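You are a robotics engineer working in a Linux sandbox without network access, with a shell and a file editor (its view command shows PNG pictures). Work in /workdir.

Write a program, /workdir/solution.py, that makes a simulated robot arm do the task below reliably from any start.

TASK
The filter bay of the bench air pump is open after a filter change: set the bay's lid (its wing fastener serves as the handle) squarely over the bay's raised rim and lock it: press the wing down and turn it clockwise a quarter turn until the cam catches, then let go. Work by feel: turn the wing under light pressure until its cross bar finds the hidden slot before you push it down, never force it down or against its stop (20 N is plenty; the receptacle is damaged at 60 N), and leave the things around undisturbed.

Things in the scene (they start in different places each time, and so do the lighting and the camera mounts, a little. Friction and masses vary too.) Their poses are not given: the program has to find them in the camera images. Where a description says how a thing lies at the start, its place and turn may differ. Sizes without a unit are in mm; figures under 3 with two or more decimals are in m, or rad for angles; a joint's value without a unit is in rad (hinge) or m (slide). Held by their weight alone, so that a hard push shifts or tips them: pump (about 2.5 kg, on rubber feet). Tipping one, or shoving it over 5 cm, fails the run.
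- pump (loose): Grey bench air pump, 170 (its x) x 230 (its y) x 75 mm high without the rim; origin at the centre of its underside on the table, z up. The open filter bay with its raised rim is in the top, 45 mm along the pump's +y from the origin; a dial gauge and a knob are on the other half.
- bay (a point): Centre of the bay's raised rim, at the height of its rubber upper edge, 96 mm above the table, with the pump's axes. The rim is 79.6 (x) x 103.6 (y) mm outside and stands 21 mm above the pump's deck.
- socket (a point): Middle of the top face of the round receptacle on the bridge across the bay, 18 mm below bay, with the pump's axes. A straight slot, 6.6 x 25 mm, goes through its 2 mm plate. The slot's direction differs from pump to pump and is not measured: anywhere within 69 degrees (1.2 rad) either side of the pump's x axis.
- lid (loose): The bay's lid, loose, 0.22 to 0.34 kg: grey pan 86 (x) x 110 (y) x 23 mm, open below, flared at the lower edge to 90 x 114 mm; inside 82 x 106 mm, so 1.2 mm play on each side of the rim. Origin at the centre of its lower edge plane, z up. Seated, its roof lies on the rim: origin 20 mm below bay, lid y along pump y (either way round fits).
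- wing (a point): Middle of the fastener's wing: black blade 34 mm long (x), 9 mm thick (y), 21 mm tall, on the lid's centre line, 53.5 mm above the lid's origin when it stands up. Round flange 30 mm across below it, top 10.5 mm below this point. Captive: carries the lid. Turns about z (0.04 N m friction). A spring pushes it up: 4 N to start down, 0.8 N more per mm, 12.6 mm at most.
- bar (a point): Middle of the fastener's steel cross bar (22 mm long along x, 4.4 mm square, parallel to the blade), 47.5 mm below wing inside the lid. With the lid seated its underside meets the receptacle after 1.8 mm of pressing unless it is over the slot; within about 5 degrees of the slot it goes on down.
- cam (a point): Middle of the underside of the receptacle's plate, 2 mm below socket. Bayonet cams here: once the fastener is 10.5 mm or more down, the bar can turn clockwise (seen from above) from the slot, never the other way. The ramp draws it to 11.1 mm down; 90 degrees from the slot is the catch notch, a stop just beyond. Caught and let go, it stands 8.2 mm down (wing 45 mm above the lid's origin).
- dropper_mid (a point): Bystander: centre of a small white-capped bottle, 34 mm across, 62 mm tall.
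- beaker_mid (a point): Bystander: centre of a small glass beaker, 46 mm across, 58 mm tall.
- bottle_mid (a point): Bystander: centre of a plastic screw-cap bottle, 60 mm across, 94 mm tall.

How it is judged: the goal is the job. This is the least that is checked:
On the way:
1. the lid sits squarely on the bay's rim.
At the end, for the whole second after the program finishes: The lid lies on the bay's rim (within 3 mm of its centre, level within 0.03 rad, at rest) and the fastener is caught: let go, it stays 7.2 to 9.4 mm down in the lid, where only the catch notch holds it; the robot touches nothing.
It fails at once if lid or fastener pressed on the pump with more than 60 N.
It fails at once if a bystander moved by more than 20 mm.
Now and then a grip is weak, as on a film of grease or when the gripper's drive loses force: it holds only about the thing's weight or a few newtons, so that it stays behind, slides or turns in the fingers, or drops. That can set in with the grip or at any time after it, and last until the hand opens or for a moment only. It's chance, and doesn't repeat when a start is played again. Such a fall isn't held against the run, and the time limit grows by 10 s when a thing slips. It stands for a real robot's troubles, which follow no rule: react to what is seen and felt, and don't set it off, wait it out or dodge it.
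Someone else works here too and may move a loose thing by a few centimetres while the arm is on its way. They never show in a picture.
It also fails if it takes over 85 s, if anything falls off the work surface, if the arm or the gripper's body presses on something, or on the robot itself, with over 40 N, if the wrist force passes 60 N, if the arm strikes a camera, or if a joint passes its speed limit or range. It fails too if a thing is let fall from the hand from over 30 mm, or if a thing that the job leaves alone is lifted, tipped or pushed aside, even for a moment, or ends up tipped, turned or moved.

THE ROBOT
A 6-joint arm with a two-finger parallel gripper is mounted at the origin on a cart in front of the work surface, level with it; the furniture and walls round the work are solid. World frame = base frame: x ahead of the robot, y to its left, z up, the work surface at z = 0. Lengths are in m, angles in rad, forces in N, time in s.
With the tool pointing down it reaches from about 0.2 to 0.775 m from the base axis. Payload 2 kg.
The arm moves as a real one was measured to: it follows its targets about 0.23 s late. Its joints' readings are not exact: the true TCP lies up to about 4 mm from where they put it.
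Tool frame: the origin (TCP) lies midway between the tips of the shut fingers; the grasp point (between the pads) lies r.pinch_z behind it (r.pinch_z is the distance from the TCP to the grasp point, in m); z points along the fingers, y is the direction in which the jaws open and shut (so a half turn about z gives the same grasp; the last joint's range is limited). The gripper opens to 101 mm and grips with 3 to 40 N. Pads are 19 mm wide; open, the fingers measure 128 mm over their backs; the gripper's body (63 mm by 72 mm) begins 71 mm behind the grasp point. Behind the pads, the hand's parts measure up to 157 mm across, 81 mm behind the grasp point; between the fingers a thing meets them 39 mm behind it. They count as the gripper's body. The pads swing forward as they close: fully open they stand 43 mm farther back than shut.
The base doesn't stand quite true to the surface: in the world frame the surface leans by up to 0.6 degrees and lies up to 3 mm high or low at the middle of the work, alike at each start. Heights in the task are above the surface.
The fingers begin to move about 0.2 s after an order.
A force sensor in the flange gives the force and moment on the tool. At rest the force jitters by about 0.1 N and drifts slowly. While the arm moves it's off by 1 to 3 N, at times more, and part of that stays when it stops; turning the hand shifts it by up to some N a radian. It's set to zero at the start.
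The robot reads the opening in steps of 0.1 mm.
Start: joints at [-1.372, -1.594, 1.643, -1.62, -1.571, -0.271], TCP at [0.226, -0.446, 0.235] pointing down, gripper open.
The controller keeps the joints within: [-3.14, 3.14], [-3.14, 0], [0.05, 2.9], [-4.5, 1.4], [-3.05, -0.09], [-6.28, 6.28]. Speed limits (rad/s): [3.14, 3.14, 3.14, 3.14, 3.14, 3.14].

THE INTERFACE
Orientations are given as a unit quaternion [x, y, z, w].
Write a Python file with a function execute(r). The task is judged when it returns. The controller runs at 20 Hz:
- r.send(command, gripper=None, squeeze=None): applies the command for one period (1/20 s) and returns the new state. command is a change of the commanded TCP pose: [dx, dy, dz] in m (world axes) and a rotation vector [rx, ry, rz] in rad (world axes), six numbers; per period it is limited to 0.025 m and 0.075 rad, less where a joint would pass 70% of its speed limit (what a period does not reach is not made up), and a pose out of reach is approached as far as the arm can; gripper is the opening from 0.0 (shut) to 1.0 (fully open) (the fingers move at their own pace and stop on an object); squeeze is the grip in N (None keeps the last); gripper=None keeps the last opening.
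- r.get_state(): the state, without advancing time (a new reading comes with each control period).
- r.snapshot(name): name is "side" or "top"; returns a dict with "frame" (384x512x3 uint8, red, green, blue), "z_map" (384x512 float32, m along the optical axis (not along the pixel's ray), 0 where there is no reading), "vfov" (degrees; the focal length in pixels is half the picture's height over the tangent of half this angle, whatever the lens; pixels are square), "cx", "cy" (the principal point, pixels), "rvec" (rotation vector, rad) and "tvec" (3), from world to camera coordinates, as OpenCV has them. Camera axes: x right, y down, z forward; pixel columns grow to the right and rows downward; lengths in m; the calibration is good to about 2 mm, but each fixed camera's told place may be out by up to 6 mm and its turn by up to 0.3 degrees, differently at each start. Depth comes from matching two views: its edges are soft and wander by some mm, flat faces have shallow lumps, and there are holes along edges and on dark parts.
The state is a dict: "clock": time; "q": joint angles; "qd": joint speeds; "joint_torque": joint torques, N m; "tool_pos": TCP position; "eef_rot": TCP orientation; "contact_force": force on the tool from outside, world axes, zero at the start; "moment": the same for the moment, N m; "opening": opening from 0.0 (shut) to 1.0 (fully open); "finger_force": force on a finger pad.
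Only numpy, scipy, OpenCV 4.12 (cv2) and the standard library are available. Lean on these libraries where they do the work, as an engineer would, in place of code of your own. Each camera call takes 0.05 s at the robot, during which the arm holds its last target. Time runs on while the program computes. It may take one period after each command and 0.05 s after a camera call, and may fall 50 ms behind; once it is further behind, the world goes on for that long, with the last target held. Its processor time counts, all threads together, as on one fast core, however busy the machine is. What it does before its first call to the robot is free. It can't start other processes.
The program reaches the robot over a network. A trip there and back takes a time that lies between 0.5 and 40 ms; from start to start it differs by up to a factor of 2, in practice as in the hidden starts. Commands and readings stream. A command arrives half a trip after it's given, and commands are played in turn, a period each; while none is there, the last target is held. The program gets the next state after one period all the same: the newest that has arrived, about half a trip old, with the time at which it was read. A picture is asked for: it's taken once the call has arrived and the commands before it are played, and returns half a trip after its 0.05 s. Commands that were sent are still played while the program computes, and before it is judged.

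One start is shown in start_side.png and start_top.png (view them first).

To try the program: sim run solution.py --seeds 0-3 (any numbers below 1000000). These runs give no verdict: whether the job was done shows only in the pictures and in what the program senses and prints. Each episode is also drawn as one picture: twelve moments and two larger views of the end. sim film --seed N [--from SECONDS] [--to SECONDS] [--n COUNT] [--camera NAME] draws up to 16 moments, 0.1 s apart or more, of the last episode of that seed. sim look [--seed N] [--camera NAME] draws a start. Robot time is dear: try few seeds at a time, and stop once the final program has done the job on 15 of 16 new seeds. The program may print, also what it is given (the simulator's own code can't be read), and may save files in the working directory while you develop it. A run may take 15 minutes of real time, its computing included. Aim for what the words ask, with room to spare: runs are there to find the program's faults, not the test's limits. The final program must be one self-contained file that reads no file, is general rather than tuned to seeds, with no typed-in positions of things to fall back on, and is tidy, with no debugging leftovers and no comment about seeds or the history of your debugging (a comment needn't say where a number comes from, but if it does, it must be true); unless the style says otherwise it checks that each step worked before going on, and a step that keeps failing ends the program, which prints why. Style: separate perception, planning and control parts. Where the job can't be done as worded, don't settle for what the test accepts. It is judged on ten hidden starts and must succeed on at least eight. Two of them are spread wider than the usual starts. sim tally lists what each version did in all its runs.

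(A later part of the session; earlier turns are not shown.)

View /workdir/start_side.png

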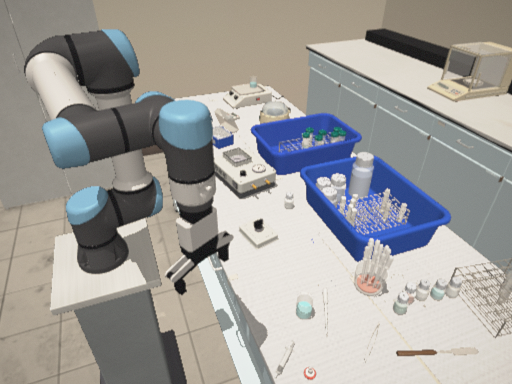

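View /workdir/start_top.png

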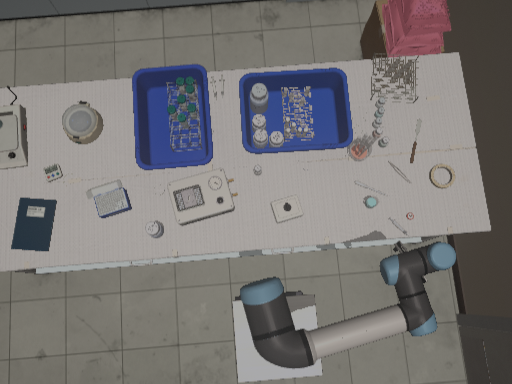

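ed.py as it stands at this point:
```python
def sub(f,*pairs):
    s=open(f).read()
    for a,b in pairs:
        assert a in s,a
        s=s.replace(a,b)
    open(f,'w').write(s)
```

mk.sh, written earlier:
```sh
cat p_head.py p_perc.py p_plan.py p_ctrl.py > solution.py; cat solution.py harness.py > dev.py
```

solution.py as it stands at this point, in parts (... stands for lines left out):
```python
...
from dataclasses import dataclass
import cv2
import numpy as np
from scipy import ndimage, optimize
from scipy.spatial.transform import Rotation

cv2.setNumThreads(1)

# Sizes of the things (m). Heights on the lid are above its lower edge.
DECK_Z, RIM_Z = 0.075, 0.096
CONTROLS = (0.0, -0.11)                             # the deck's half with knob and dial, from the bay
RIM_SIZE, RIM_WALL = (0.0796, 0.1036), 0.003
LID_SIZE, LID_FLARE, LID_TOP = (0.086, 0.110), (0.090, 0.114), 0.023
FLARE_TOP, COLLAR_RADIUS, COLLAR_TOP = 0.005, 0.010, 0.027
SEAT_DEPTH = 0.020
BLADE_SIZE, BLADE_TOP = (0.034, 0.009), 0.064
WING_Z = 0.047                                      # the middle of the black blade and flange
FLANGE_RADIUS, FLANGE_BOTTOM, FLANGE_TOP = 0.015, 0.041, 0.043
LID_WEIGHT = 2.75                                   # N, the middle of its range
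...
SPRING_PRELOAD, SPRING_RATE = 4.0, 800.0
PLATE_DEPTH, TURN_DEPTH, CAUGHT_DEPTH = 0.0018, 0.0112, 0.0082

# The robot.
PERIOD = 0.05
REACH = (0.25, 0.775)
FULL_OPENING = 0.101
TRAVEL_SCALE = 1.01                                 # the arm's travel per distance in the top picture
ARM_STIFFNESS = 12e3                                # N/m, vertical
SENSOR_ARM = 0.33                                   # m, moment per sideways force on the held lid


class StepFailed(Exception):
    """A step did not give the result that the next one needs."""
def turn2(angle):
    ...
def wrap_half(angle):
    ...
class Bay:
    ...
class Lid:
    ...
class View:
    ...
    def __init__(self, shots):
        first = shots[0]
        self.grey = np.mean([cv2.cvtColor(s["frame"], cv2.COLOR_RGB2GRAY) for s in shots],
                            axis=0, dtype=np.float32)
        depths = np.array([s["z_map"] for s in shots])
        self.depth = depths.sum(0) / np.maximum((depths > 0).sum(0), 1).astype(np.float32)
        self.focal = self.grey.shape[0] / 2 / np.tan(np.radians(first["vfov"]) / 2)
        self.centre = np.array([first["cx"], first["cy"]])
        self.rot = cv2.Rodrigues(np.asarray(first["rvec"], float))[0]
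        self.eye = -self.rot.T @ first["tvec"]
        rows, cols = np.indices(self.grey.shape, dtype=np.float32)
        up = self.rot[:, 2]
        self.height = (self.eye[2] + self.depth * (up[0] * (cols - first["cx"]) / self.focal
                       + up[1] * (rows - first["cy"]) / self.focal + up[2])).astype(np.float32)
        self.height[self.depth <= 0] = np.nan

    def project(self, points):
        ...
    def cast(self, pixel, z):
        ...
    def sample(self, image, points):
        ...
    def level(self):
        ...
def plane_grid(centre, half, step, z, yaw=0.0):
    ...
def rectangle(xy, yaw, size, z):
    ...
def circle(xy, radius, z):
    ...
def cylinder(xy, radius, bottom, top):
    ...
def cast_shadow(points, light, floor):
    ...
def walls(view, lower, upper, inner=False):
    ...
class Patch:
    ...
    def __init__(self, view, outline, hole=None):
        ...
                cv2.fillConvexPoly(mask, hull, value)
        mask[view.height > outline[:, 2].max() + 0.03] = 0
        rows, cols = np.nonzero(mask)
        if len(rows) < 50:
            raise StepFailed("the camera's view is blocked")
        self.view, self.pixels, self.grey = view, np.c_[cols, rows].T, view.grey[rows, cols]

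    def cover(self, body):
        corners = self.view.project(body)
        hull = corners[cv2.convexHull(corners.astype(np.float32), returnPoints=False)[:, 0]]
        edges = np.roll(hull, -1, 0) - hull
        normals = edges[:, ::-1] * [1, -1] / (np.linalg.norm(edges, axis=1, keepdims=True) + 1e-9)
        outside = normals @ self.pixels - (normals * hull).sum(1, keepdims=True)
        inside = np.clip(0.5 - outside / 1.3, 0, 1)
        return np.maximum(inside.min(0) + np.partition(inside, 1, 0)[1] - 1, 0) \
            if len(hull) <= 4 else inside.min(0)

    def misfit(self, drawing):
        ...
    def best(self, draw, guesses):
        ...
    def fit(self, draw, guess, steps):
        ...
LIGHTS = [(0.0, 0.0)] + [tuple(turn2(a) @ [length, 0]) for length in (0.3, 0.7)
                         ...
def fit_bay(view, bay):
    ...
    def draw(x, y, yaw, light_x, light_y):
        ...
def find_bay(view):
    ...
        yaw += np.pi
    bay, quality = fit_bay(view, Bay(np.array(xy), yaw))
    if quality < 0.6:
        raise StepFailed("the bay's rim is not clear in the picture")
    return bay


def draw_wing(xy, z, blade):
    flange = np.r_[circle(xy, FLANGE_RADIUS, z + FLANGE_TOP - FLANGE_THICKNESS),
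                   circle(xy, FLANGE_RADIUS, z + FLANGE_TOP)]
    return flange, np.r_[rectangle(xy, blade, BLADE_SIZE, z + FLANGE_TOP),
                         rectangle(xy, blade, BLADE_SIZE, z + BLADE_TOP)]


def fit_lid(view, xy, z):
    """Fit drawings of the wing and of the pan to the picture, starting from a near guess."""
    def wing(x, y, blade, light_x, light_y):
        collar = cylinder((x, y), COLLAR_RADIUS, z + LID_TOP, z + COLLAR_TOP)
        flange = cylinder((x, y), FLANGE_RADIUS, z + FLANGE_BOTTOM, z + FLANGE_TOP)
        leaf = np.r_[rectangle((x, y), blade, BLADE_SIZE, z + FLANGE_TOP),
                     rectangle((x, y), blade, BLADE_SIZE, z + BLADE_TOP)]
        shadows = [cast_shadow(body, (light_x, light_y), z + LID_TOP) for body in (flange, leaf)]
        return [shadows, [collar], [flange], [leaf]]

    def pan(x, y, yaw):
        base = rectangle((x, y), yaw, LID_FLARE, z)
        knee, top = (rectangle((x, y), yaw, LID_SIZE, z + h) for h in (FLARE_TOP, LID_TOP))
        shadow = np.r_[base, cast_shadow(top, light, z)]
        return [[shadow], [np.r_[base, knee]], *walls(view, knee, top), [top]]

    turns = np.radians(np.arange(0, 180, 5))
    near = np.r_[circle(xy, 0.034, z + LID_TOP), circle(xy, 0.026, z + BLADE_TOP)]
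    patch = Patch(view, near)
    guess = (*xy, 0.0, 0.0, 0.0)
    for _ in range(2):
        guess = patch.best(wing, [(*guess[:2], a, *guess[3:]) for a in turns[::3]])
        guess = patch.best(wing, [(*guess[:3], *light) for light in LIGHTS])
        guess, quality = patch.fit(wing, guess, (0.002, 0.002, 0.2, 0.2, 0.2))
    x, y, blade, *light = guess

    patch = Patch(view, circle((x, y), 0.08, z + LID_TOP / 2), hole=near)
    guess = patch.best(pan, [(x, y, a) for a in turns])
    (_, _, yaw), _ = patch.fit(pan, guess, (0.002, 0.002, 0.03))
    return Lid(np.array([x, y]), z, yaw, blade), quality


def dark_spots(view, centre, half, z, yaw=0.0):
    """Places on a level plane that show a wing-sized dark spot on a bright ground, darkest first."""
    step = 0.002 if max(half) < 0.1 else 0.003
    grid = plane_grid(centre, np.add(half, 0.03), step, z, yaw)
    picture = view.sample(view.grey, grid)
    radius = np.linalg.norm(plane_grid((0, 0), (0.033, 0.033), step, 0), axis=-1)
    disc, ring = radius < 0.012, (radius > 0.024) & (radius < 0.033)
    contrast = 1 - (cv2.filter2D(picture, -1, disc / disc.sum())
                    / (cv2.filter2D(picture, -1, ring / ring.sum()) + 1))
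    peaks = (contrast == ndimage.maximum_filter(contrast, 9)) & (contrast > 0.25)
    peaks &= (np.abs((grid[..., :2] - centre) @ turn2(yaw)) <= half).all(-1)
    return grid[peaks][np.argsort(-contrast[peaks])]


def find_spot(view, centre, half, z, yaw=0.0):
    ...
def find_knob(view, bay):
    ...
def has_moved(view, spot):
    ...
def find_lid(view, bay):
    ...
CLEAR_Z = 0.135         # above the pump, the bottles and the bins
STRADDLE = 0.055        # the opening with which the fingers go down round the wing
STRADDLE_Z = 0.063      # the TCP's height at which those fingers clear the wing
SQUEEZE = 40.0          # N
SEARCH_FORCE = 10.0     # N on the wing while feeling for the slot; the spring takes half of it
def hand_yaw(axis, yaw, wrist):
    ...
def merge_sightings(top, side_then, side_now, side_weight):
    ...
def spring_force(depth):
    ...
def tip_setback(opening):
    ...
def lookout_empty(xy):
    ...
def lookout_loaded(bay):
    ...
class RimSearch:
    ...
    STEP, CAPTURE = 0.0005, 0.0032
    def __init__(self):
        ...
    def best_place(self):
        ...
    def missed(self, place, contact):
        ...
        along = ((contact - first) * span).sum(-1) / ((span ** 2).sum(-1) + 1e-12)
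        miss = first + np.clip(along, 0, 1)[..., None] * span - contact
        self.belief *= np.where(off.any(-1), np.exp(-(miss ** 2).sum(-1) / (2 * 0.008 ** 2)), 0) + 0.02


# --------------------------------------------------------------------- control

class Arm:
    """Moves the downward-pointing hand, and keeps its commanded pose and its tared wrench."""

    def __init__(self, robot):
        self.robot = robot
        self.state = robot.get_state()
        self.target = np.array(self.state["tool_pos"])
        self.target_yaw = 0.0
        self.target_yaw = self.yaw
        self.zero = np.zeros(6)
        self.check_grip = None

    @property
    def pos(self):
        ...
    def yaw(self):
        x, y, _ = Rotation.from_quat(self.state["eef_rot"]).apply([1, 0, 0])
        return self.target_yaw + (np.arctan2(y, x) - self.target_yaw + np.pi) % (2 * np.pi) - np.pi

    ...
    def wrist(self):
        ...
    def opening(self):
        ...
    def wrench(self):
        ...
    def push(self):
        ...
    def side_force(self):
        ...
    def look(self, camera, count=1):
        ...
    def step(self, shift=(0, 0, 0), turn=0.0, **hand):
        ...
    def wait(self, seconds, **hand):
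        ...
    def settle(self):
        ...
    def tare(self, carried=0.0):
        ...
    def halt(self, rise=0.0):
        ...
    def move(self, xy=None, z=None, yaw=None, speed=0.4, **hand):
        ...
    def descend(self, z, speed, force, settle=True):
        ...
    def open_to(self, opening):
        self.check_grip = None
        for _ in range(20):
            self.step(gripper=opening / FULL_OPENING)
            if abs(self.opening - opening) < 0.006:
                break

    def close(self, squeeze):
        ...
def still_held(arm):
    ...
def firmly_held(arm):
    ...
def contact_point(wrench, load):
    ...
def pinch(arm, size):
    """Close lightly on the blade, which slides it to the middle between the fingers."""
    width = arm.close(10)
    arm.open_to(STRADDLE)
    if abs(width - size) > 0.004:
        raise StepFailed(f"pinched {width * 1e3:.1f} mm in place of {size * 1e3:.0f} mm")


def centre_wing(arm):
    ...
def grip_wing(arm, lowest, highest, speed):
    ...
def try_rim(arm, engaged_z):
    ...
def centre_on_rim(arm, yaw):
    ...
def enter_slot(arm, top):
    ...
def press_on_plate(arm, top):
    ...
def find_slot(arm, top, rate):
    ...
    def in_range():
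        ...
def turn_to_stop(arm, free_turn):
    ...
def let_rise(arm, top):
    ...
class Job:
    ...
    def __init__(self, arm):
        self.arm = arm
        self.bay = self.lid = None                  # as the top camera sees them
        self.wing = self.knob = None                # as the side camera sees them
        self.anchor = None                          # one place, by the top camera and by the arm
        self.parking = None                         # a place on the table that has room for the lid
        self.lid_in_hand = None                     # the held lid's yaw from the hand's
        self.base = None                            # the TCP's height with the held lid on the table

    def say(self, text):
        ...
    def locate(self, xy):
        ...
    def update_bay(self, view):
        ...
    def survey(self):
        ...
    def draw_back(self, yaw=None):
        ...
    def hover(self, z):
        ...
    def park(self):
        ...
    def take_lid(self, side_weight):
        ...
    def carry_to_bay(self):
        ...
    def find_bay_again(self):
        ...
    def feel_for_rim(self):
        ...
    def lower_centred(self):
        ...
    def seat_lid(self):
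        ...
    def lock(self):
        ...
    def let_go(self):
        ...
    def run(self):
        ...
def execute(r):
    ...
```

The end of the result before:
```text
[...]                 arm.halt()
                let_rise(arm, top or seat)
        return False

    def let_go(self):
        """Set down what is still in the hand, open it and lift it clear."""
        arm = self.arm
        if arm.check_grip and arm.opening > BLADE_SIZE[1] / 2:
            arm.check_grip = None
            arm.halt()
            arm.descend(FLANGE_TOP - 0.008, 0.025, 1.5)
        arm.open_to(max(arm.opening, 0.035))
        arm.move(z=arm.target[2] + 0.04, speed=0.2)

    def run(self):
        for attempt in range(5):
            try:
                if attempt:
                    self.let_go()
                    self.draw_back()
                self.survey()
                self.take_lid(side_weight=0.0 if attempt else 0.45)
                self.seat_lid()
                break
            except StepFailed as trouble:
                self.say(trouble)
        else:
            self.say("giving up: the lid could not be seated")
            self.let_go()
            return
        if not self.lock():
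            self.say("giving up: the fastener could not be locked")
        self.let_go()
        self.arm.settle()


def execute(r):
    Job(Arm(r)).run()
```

```bash
cd /workdir; python3 - <<'E'
from ed import sub
s=open('p_perc.py').read()
a=s.index("def draw_wing"); b=s.index("def fit_lid")
open('p_perc.py','w').write(s[:a]+s[b:])
sub('p_perc.py',("""        return np.maximum(inside.min(0) + np.partition(inside, 1, 0)[1] - 1, 0) \\
            if len(hull) <= 4 else inside.min(0)
""","""        if len(hull) > 4:
            return inside.min(0)
        nearest = np.sort(inside, 0)[:2]            # a face may be thinner than a pixel
        return np.maximum(nearest.sum(0) - 1, 0)
"""),("def cover(self, body):\n",'def cover(self, body):\n        """The share of each pixel that the body covers."""\n'),
("Places on a level plane that show a wing-sized dark spot on a bright ground, darkest first.","Places on a level plane with a wing-sized dark spot on a bright ground, darkest first."),
("""        self.depth = depths""","        depth = depths"),("self.depth","depth"))
sub('p_head.py',("# the deck's half with knob and dial, from the bay","# the middle of knob and dial, from the bay"),("# the arm's travel per distance in the top picture","# the arm's travel per distance seen from above"))
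sub('p_ctrl.py',("if abs(width - size) > 0.004:","if abs(width - size) > 0.002:"),
("""        self.target_yaw = 0.0
        self.target_yaw = self.yaw
""","""        self.target_yaw = heading(self.state["eef_rot"])
"""),
("""        x, y, _ = Rotation.from_quat(self.state["eef_rot"]).apply([1, 0, 0])
        return self.target_yaw + (np.arctan2(y, x) - self.target_yaw + np.pi) % (2 * np.pi) - np.pi
""","""        return self.target_yaw + wrap_half(heading(self.state["eef_rot"]) - self.target_yaw)
"""),
("class Arm:",'''def heading(quaternion):
    x, y, _ = Rotation.from_quat(quaternion).apply([1, 0, 0])
    return np.arctan2(y, x)


class Arm:'''),
("        self.check_grip = None\n\n    @property\n    def pos","        self.check_grip = None                      # called after every step while set\n\n    @property\n    def pos"),
("# a place on the table that has room for the lid","# a place on the table with room for the lid"),
("# the TCP's height with the held lid on the table","# the TCP's height, held lid on the table"))
E
sh mk.sh; awk 'length>100{print FILENAME":"NR": "$0}' solution.py; sed -n 325,575p solution.py; sim run solution.py --seeds 100-107 | grep -v drawn
```

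```text
solution.py:429:         self.belief *= np.where(off.any(-1), np.exp(-(miss ** 2).sum(-1) / (2 * 0.008 ** 2)), 0) + 0.02

def has_moved(view, spot):
    if spot is None:
        return False
    now = find_spot(view, spot[:2], (0.03, 0.03), spot[2])
    return now is None or np.linalg.norm(now - spot) > 0.011


def find_lid(view, bay):
    """The lid is a black spot that stands out of a plateau, on the table or on the pump."""
    for spot in dark_spots(view, (0.5, 0.0), (0.25, 0.58), WING_Z):
        around = view.sample(view.height, circle(spot[:2], 0.031, spot[2])[None])
        on_top = view.sample(view.height, circle(spot[:2], 0.003, spot[2])[None])
        if np.isnan(around).sum() > 4 or not REACH[0] < np.linalg.norm(spot[:2]) < REACH[1]:
            continue
        roof = np.nanmedian(around)
        rise = np.nanmean(on_top) - roof if np.isfinite(on_top).any() else 0.03
        z = roof - LID_TOP
        if not (-0.012 < z < RIM_Z + 0.015 and 0.012 < rise < 0.05):
            continue
        z = z if z > 0.014 else 0.0
        xy = view.cast(view.project(spot), z + WING_Z)[:2]
        on_controls = (np.abs((xy - bay.xy) @ turn2(bay.yaw) - CONTROLS) < [0.085, 0.05]).all()
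        if on_controls and z < DECK_Z - 0.008:
            continue
        lid, quality = fit_lid(view, xy, z)
        if quality > 0.88:
            return lid
    raise StepFailed("no upright lid in sight")


# -------------------------------------------------------------------- planning

CLEAR_Z = 0.135         # above the pump, the bottles and the bins
STRADDLE = 0.055        # the opening with which the fingers go down round the wing
STRADDLE_Z = 0.063      # the TCP's height at which those fingers clear the wing
SQUEEZE = 40.0          # N
SEARCH_FORCE = 10.0     # N on the wing while feeling for the slot; the spring takes half of it


def hand_yaw(axis, yaw, wrist):
    """The hand's yaw that lays its x axis along `axis` and leaves the last joint room to turn."""
    turn = wrap_half(axis - yaw)
    if abs(wrist - turn) > 2.8:
        turn += np.sign(wrist - turn) * np.pi
    return yaw + turn


def merge_sightings(top, side_then, side_now, side_weight):
    """Where to reach for the wing: the cameras' weighted mean, plus its shift since that look."""
    if side_now is None:
        return top
    if side_then is None:
        return top + side_weight * (side_now[:2] - top)
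    return top + side_weight * (side_then[:2] - top) + (side_now - side_then)[:2]


def spring_force(depth):
    return SPRING_PRELOAD + SPRING_RATE * max(depth, 0.0)


def tip_setback(opening):
    """How far the fingertips stand behind the TCP: they swing on arcs."""
    link, start = 0.055, 0.06
    return link * (np.cos(start) - np.sqrt(1 - (np.sin(start) + opening / 2 / link) ** 2))


def lookout_empty(xy):
    """Drawn in towards the base, the arm leaves the whole bench open to the top camera."""
    radius = np.linalg.norm(xy)
    return xy / radius * np.clip(radius - 0.18, 0.25, 0.3), CLEAR_Z + 0.015


def lookout_loaded(bay):
    """Right of the bay the arm does not hide it, and the carried lid stays over the bench."""
    return np.array([min(bay.xy[0], 0.5), bay.xy[1] - 0.2])


class RimSearch:
    """A belief about where the rim is, sharpened by where the lid touches it when it misses.

    A lid that is too far along one axis rests on its trailing wall. One that is off along both
    rests on the two points where its walls cross the rim. All is in the bay's axes.
    """
    STEP, CAPTURE = 0.0005, 0.0032

    def __init__(self):
        self.places = plane_grid((0, 0), (0.016, 0.016), self.STEP, 0)[..., :2]
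        self.belief = (1 + (self.places ** 2).sum(-1) / 0.006 ** 2) ** -2

    def best_place(self):
        chance = ndimage.gaussian_filter(self.belief, 0.0018 / self.STEP, mode="constant")
        return self.places.reshape(-1, 2)[chance.argmax()]

    def missed(self, place, contact):
        error = place - self.places
        off = np.abs(error) > self.CAPTURE
        wall = -np.sign(error) * np.divide(RIM_SIZE, 2)
        across = wall * [1, -1] - error * [0, 1], wall * [-1, 1] - error * [1, 0]
        first = np.where(off[..., :1], across[0], wall)
        second = np.where(off[..., 1:], across[1], wall)
        span = second - first
        along = ((contact - first) * span).sum(-1) / ((span ** 2).sum(-1) + 1e-12)
        miss = first + np.clip(along, 0, 1)[..., None] * span - contact
        self.belief *= np.where(off.any(-1), np.exp(-(miss ** 2).sum(-1) / (2 * 0.008 ** 2)), 0) + 0.02


# --------------------------------------------------------------------- control

def heading(quaternion):
    x, y, _ = Rotation.from_quat(quaternion).apply([1, 0, 0])
    return np.arctan2(y, x)


class Arm:
    """Moves the downward-pointing hand, and keeps its commanded pose and its tared wrench."""

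    def __init__(self, robot):
        self.robot = robot
        self.state = robot.get_state()
        self.target = np.array(self.state["tool_pos"])
        self.target_yaw = heading(self.state["eef_rot"])
        self.zero = np.zeros(6)
        self.check_grip = None                      # called after every step while set

    @property
    def pos(self):
        return np.array(self.state["tool_pos"])

    @property
    def yaw(self):
        return self.target_yaw + wrap_half(heading(self.state["eef_rot"]) - self.target_yaw)

    @property
    def wrist(self):
        return self.state["q"][5]

    @property
    def opening(self):
        return self.state["opening"] * FULL_OPENING

    @property
    def wrench(self):
        return np.r_[self.state["contact_force"], self.state["moment"]] - self.zero

    @property
    def push(self):
        return self.wrench[2]

    @property
    def side_force(self):
        """The level force on the held lid, from the moment, which is the quieter reading."""
        return np.array([-self.wrench[4], self.wrench[3]]) / SENSOR_ARM

    def look(self, camera, count=1):
        return View([self.robot.snapshot(camera) for _ in range(count)]).level()

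    def step(self, shift=(0, 0, 0), turn=0.0, **hand):
        self.state = self.robot.send([*shift, 0, 0, turn], **hand)
        self.target = self.target + shift
        self.target_yaw += turn
        if self.check_grip:
            self.check_grip(self)

    def wait(self, seconds, **hand):
        """Hold still; returns the mean wrench."""
        wrenches = []
        for _ in range(round(seconds / PERIOD)):
            self.step(**hand)
            wrenches.append(self.wrench)
        return np.mean(wrenches, 0)

    def settle(self):
        for _ in range(12):
            if np.abs(self.state["qd"]).max() < 0.012:
                break
            self.step()

    def tare(self, carried=0.0):
        """Zero the wrench at rest, so that `push` is the force on the hand from below."""
        self.settle()
        self.zero = self.zero + self.wait(0.2) + [0, 0, carried, 0, 0, 0]

    def halt(self, rise=0.0):
        """Take back what the arm has not yet followed."""
        self.step(np.clip(self.pos + [0, 0, rise] - self.target, -0.014, 0.014),
                  np.clip(self.yaw - self.target_yaw, -0.07, 0.07))

    def move(self, xy=None, z=None, yaw=None, speed=0.4, **hand):
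        goal = np.r_[self.target[:2] if xy is None else xy, self.target[2] if z is None else z]
        shift, turn = goal - self.target, 0.0 if yaw is None else yaw - self.target_yaw
        length = np.linalg.norm(shift)
        seconds = max(np.pi / 2 * length / speed, np.pi / 2 * abs(turn) / 1.45, 1.8 * length ** 0.5)
        profile = (1 - np.cos(np.linspace(0, np.pi, int(seconds / PERIOD) + 2))) / 2
        for share in np.diff(profile):
            self.step(shift * share, turn * share, **hand)
            if np.linalg.norm(self.wrench[:3]) > 25 and np.dot(self.wrench[:3], shift) < 0:
                self.halt()
                raise StepFailed("the hand ran into something")

    def descend(self, z, speed, force, settle=True):
        """Go down to z; returns the height at which `force` was met on the way, or None."""
        for _ in range(int((self.target[2] - z) / speed / PERIOD) + (7 if settle else 1)):
            if self.push > force:
                height = self.pos[2]
                self.halt()
                return height
            self.step((0, 0, np.clip(z - self.target[2], -speed * PERIOD, 0)))
        return None

    def open_to(self, opening):
        self.check_grip = None
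        for _ in range(20):
            self.step(gripper=opening / FULL_OPENING)
            if abs(self.opening - opening) < 0.006:
                break

    def close(self, squeeze):
        """Close until the fingers stop; returns the opening."""
        self.wait(0.25, gripper=0.0, squeeze=squeeze)
        for _ in range(20):
            before = self.opening
            self.step()
            if abs(self.opening - before) < 0.0002 and (self.state["finger_force"] > 1
                                                        or self.opening < 0.001):
                break
        return self.opening


def still_held(arm):
    if arm.opening < BLADE_SIZE[1] / 2:
        raise StepFailed("the wing slipped out of the fingers")


def firmly_held(arm):
    if abs(arm.opening - BLADE_SIZE[1]) > 0.003 or arm.state["finger_force"] < SQUEEZE / 3:
        raise StepFailed("the grip on the wing gave way")


def contact_point(wrench, load):
    """Where, from the hand's axis, the upward force `load` acts on it."""
    fx, fy, _, mx, my, _ = wrench
    return np.array([-my - SENSOR_ARM * fx, mx - SENSOR_ARM * fy]) / max(load, 2.0)


def pinch(arm, size):
    """Close lightly on the blade, which slides it to the middle between the fingers."""
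    width = arm.close(10)
    arm.open_to(STRADDLE)
    if abs(width - size) > 0.002:
        raise StepFailed(f"pinched {width * 1e3:.1f} mm in place of {size * 1e3:.0f} mm")
seed 100: ran (45.99 s, 0.33 s of it while the program computed)
  peaks (forces smoothed over 0.04 s; joint_speed as a share of its limit): {'wrist_N': 14.92, 'joint_speed': 0.62}
  printed:
     21.3 s  lid taken
     30.8 s  lid seated
     37.8 s  bar down the slot
     43.3 s  locked: the wing stays 7.7 mm down
seed 101: ran (41.04 s, 0.44 s of it while the program computed)
  peaks (forces smoothed over 0.04 s; joint_speed as a share of its limit): {'wrist_N': 15.11, 'joint_speed': 0.43}
  printed:
     18.3 s  lid taken
     27.3 s  lid seated
     33.2 s  bar down the slot
     38.4 s  locked: the wing stays 7.7 mm down
seed 102: ran (44.49 s, 0.34 s of it while the program computed)
  peaks (forces smoothed over 0.04 s; joint_speed as a share of its limit): {'wrist_N': 13.97, 'joint_speed': 0.43}; upsets: ['lid was moved 26 mm at 2.5 s']
  printed:
     19.2 s  lid taken
     27.7 s  lid seated
     36.6 s  bar down the slot
     41.9 s  locked: the wing stays 7.7 mm down
seed 103: ran (39.64 s, 0.33 s of it while the program computed)
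  peaks (forces smoothed over 0.04 s; joint_speed as a share of its limit): {'wrist_N': 14.02, 'joint_speed': 0.43}; upsets: ['lid was moved 18 mm at 1.3 s']
  printed:
     18.0 s  lid taken
     27.5 s  lid seated
     31.3 s  bar down the slot
     37.0 s  locked: the wing stays 7.7 mm down
seed 104: ran (44.06 s, 0.25 s of it while the program computed)
  peaks (forces smoothed over 0.04 s; joint_speed as a share of its limit): {'wrist_N': 14.88, 'joint_speed': 0.44}
  printed:
     19.7 s  lid taken
     28.3 s  lid seated
     36.0 s  bar down the slot
     41.4 s  locked: the wing stays 7.7 mm down
seed 105: ran (41.08 s, 0.38 s of it while the program computed)
  peaks (forces smoothed over 0.04 s; joint_speed as a share of its limit): {'wrist_N': 14.81, 'joint_speed': 0.54}; upsets: ['lid was moved 29 mm at 2.6 s']
  printed:
     19.2 s  lid taken
     29.0 s  lid seated
     33.2 s  bar down the slot
     38.5 s  locked: the wing stays 7.7 mm down
seed 106: ran (41.65 s, 0.39 s of it while the program computed)
  peaks (forces smoothed over 0.04 s; joint_speed as a share of its limit): {'wrist_N': 14.31, 'joint_speed': 0.59}
  printed:
     18.9 s  lid taken
     28.4 s  lid seated
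     33.6 s  bar down the slot
     39.0 s  locked: the wing stays 7.7 mm down
seed 107: ran (44.92 s, 0.31 s of it while the program computed)
  peaks (forces smoothed over 0.04 s; joint_speed as a share of its limit): {'wrist_N': 14.7, 'joint_speed': 0.43}
  printed:
     19.3 s  lid taken
     28.5 s  lid seated
     37.2 s  bar down the slot
     42.2 s  locked: the wing stays 7.7 mm down
8 run
```

```bash
cd /workdir; python3 - <<'E'
from ed import sub
sub('p_ctrl.py',("def halt(self, rise=0.0):","def halt(self):"),("self.pos + [0, 0, rise] - self.target","self.pos - self.target"))
sub('p_plan.py',("        self.belief *= np.where(off.any(-1), np.exp(-(miss ** 2).sum(-1) / (2 * 0.008 ** 2)), 0) + 0.02","""        likelihood = np.exp(-(miss ** 2).sum(-1) / (2 * 0.008 ** 2))
        self.belief *= likelihood * off.any(-1) + 0.02"""),
("        return top + side_weight * (side_now[:2] - top)","        return top + 1.6 * side_weight * (side_now[:2] - top)   # the later look counts for more"))
E
sh mk.sh; sim run solution.py --seeds 200-207 | grep -v drawn;  sim run solution.py --seeds 208-215
```

```text
seed 200: ran (46.34 s, 0.37 s of it while the program computed)
  peaks (forces smoothed over 0.04 s; joint_speed as a share of its limit): {'wrist_N': 14.43, 'joint_speed': 0.61}
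  printed:
     19.2 s  lid taken
     28.1 s  lid seated
     38.3 s  bar down the slot
     43.7 s  locked: the wing stays 7.7 mm down
seed 201: ran (49.29 s, 0.37 s of it while the program computed)
  peaks (forces smoothed over 0.04 s; joint_speed as a share of its limit): {'wrist_N': 13.92, 'joint_speed': 0.55}
  printed:
     20.0 s  lid taken
     30.9 s  lid seated
     41.2 s  bar down the slot
     46.7 s  locked: the wing stays 7.7 mm down
seed 202: ran (45.15 s, 0.27 s of it while the program computed)
  peaks (forces smoothed over 0.04 s; joint_speed as a share of its limit): {'wrist_N': 15.76, 'joint_speed': 0.43}
  printed:
     19.3 s  lid taken
     27.9 s  lid seated
     37.1 s  bar down the slot
     42.5 s  locked: the wing stays 7.7 mm down
seed 203: ran (44.69 s, 0.38 s of it while the program computed)
  peaks (forces smoothed over 0.04 s; joint_speed as a share of its limit): {'wrist_N': 14.05, 'joint_speed': 0.62}; upsets: ['lid was moved 23 mm at 2.9 s']
  printed:
     19.8 s  lid taken
     28.7 s  lid seated
     36.8 s  bar down the slot
     42.1 s  locked: the wing stays 7.7 mm down
seed 204: ran (45.27 s, 0.24 s of it while the program computed)
  peaks (forces smoothed over 0.04 s; joint_speed as a share of its limit): {'wrist_N': 14.06, 'joint_speed': 0.6}
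  printed:
     19.4 s  lid taken
     27.8 s  lid seated
     37.4 s  bar down the slot
     42.6 s  locked: the wing stays 7.8 mm down
seed 205: ran (40.69 s, 0.35 s of it while the program computed)
  peaks (forces smoothed over 0.04 s; joint_speed as a share of its limit): {'wrist_N': 13.44, 'joint_speed': 0.43}; upsets: ['lid was moved 21 mm at 2.3 s']
  printed:
     19.0 s  lid taken
     27.7 s  lid seated
     32.5 s  bar down the slot
     38.0 s  locked: the wing stays 7.7 mm down
seed 206: ran (40.72 s, 0.42 s of it while the program computed)
  peaks (forces smoothed over 0.04 s; joint_speed as a share of its limit): {'wrist_N': 13.36, 'joint_speed': 0.43}; upsets: ['lid was moved 22 mm at 3.0 s']
  printed:
     19.8 s  lid taken
     28.6 s  lid seated
     32.4 s  bar down the slot
     38.1 s  locked: the wing stays 7.7 mm down
seed 207: ran (44.33 s, 0.32 s of it while the program computed)
  peaks (forces smoothed over 0.04 s; joint_speed as a share of its limit): {'wrist_N': 15.95, 'joint_speed': 0.5}; upsets: ['lid was moved 16 mm at 2.1 s']
  printed:
     18.8 s  lid taken
     26.9 s  lid seated
     36.5 s  bar down the slot
     41.7 s  locked: the wing stays 7.7 mm down
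8 run
seed 208: ran (41.84 s, 0.37 s of it while the program computed)
  peaks (forces smoothed over 0.04 s; joint_speed as a share of its limit): {'wrist_N': 15.15, 'joint_speed': 0.66}
  printed:
     19.8 s  lid taken
     28.8 s  lid seated
     33.8 s  bar down the slot
     39.2 s  locked: the wing stays 7.6 mm down
seed 209: ran (40.56 s, 0.33 s of it while the program computed)
  peaks (forces smoothed over 0.04 s; joint_speed as a share of its limit): {'wrist_N': 13.72, 'joint_speed': 0.43}
  printed:
     18.7 s  lid taken
     27.1 s  lid seated
     32.6 s  bar down the slot
     37.9 s  locked: the wing stays 7.7 mm down
seed 210: ran (45.14 s, 0.33 s of it while the program computed)
  peaks (forces smoothed over 0.04 s; joint_speed as a share of its limit): {'wrist_N': 14.02, 'joint_speed': 0.56}; upsets: ['lid was moved 23 mm at 1.5 s']
  printed:
     18.2 s  lid taken
     27.7 s  lid seated
     36.9 s  bar down the slot
     42.5 s  locked: the wing stays 7.7 mm down
seed 211: ran (42.88 s, 0.36 s of it while the program computed)
  peaks (forces smoothed over 0.04 s; joint_speed as a share of its limit): {'wrist_N': 13.93, 'joint_speed': 0.62}; upsets: ['lid was moved 22 mm at 3.1 s']
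  printed:
     20.0 s  lid taken
     30.8 s  lid seated
     34.9 s  bar down the slot
     40.3 s  locked: the wing stays 7.7 mm down
seed 212: ran (39.66 s, 0.34 s of it while the program computed)
  peaks (forces smoothed over 0.04 s; joint_speed as a share of its limit): {'wrist_N': 13.49, 'joint_speed': 0.43}
  printed:
     18.3 s  lid taken
     26.6 s  lid seated
     31.6 s  bar down the slot
     37.0 s  locked: the wing stays 7.8 mm down
seed 213: ran (45.28 s, 0.42 s of it while the program computed)
  peaks (forces smoothed over 0.04 s; joint_speed as a share of its limit): {'wrist_N': 13.65, 'joint_speed': 0.49}
  printed:
     18.8 s  lid taken
     24.2 s  the lid rests on the rim at [ 44. -19.] mm
     30.3 s  lid seated
     37.1 s  bar down the slot
     42.7 s  locked: the wing stays 7.7 mm down
seed 214: ran (43.23 s, 0.33 s of it while the program computed)
  peaks (forces smoothed over 0.04 s; joint_speed as a share of its limit): {'wrist_N': 15.94, 'joint_speed': 0.64}; upsets: ['lid was moved 24 mm at 3.1 s']
  printed:
     20.5 s  lid taken
     30.2 s  lid seated
     35.2 s  bar down the slot
     40.6 s  locked: the wing stays 7.7 mm down
seed 215: ran (48.88 s, 0.35 s of it while the program computed)
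  peaks (forces smoothed over 0.04 s; joint_speed as a share of its limit): {'wrist_N': 13.99, 'joint_speed': 0.64}; upsets: ['lid was moved 25 mm at 2.5 s']
  printed:
     19.3 s  lid taken
     24.4 s  the lid rests on the rim at [40.  7.] mm
     30.7 s  lid seated
     40.7 s  bar down the slot
     46.3 s  locked: the wing stays 7.7 mm down
seed 208 drawn, picture: /workdir/pics/film_73_208.png
seed 209 drawn, picture: /workdir/pics/film_73_209.png
seed 210 drawn, picture: /workdir/pics/film_73_210.png
seed 211 drawn, picture: /workdir/pics/film_73_211.png
seed 212 drawn, picture: /workdir/pics/film_73_212.png
seed 213 drawn, picture: /workdir/pics/film_73_213.png
seed 214 drawn, picture: /workdir/pics/film_73_214.png
seed 215 drawn, picture: /workdir/pics/film_73_215.png
8 run
```

View /workdir/pics/film_73_215.png

```bash
cd /workdir; python3 - <<'E'
import cv2,glob,numpy as np
fs=[sorted(glob.glob('pics/film_*_%d.png'%s))[-1] for s in range(200,216)]
ims=[cv2.resize(cv2.imread(f)[800:1040,790:1060],None,fx=1.5,fy=1.5,interpolation=cv2.INTER_CUBIC) for f in fs]
cv2.imwrite('a.png',np.vstack([np.hstack(ims[i:i+4]) for i in range(0,16,4)]))
E
sim tally | tail -30; grep -n -i "debug\|seed\|open(" solution.py; mkdir -p dev; mv cap.py e1.py e2.py x1.py t?.py v2.py v3.py vis.py p_*.py harness.py inject.py inj* dev.py ed.py mk.sh show.py data dev/; ls
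```

View /workdir/a.png

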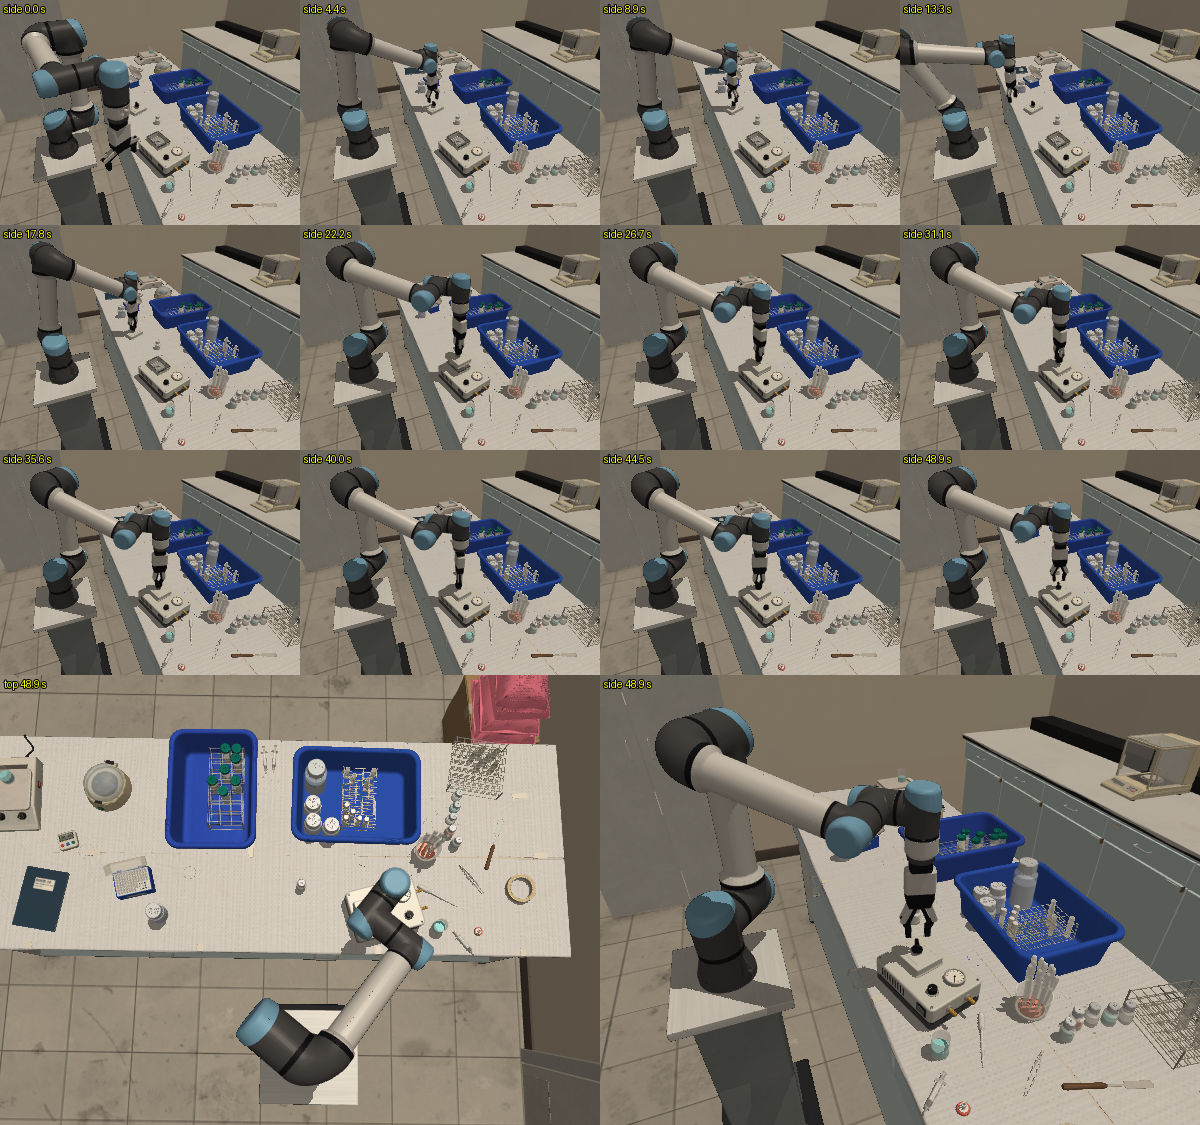

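```text
versions 1-5: 32 runs
version 6, dev.py: 8 runs, on seeds 8,11-17; peak wrist force 15 N, highest fall 0 mm, largest shift of a thing to be left alone 0 mm
version 7, inj_20.py: 1 runs, on seeds 20; peak wrist force 15 N, highest fall 44 mm, largest shift of a thing to be left alone 0 mm
version 8, inj_21.py: 1 runs, on seeds 21; peak wrist force 5 N, highest fall 29 mm, largest shift of a thing to be left alone 0 mm
version 9, inj_22.py: 1 runs, on seeds 22; peak wrist force 16 N, highest fall 0 mm, largest shift of a thing to be left alone 0 mm
version 10, inj_23.py: 1 runs, on seeds 23; peak wrist force 15 N, highest fall 0 mm, largest shift of a thing to be left alone 0 mm
version 11, inj_21.py: 1 runs, on seeds 21; peak wrist force 14 N, highest fall 32 mm, largest shift of a thing to be left alone 0 mm
version 12, inj_24.py: 1 runs, on seeds 24; peak wrist force 14 N, highest fall 31 mm, largest shift of a thing to be left alone 0 mm
version 13, inj_25.py: 1 runs, on seeds 25; peak wrist force 15 N, highest fall 0 mm, largest shift of a thing to be left alone 0 mm
version 14, inj_26.py: 1 runs, on seeds 26; peak wrist force 14 N, highest fall 0 mm, largest shift of a thing to be left alone 0 mm
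version 15, inj_27.py: 1 runs, on seeds 27; peak wrist force 14 N, highest fall 0 mm, largest shift of a thing to be left alone 0 mm
version 16, solution.py: 8 runs, on seeds 100-107; peak wrist force 15 N, highest fall 0 mm, largest shift of a thing to be left alone 0 mm
version 17, solution.py as it stands: 16 runs, on seeds 200-215; peak wrist force 16 N, highest fall 0 mm, largest shift of a thing to be left alone 0 mm
a.png
b.png
dev
pics
solution.py
start_side.png
start_top.png
mv: cannot stat 'inject.py': No such file or directory
```

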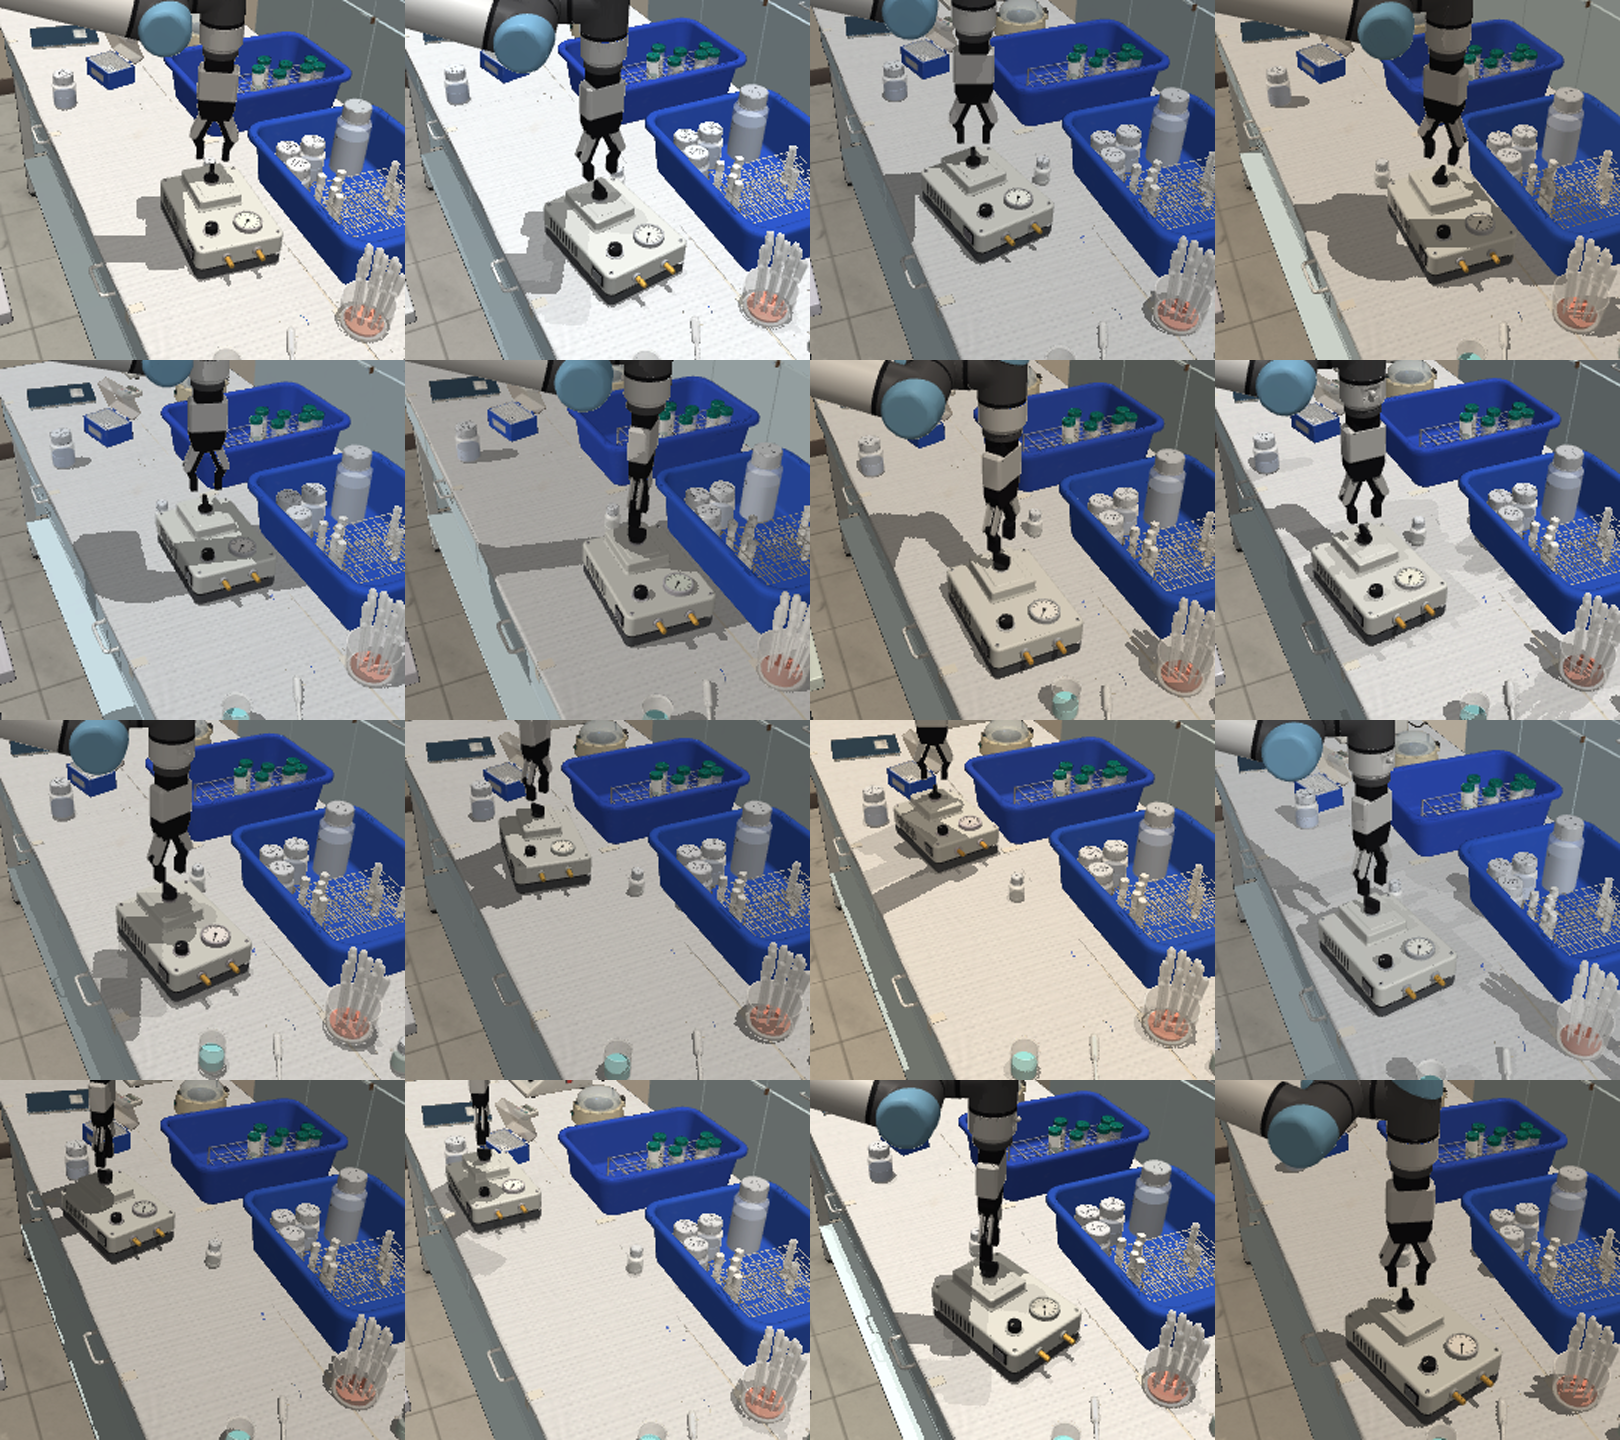

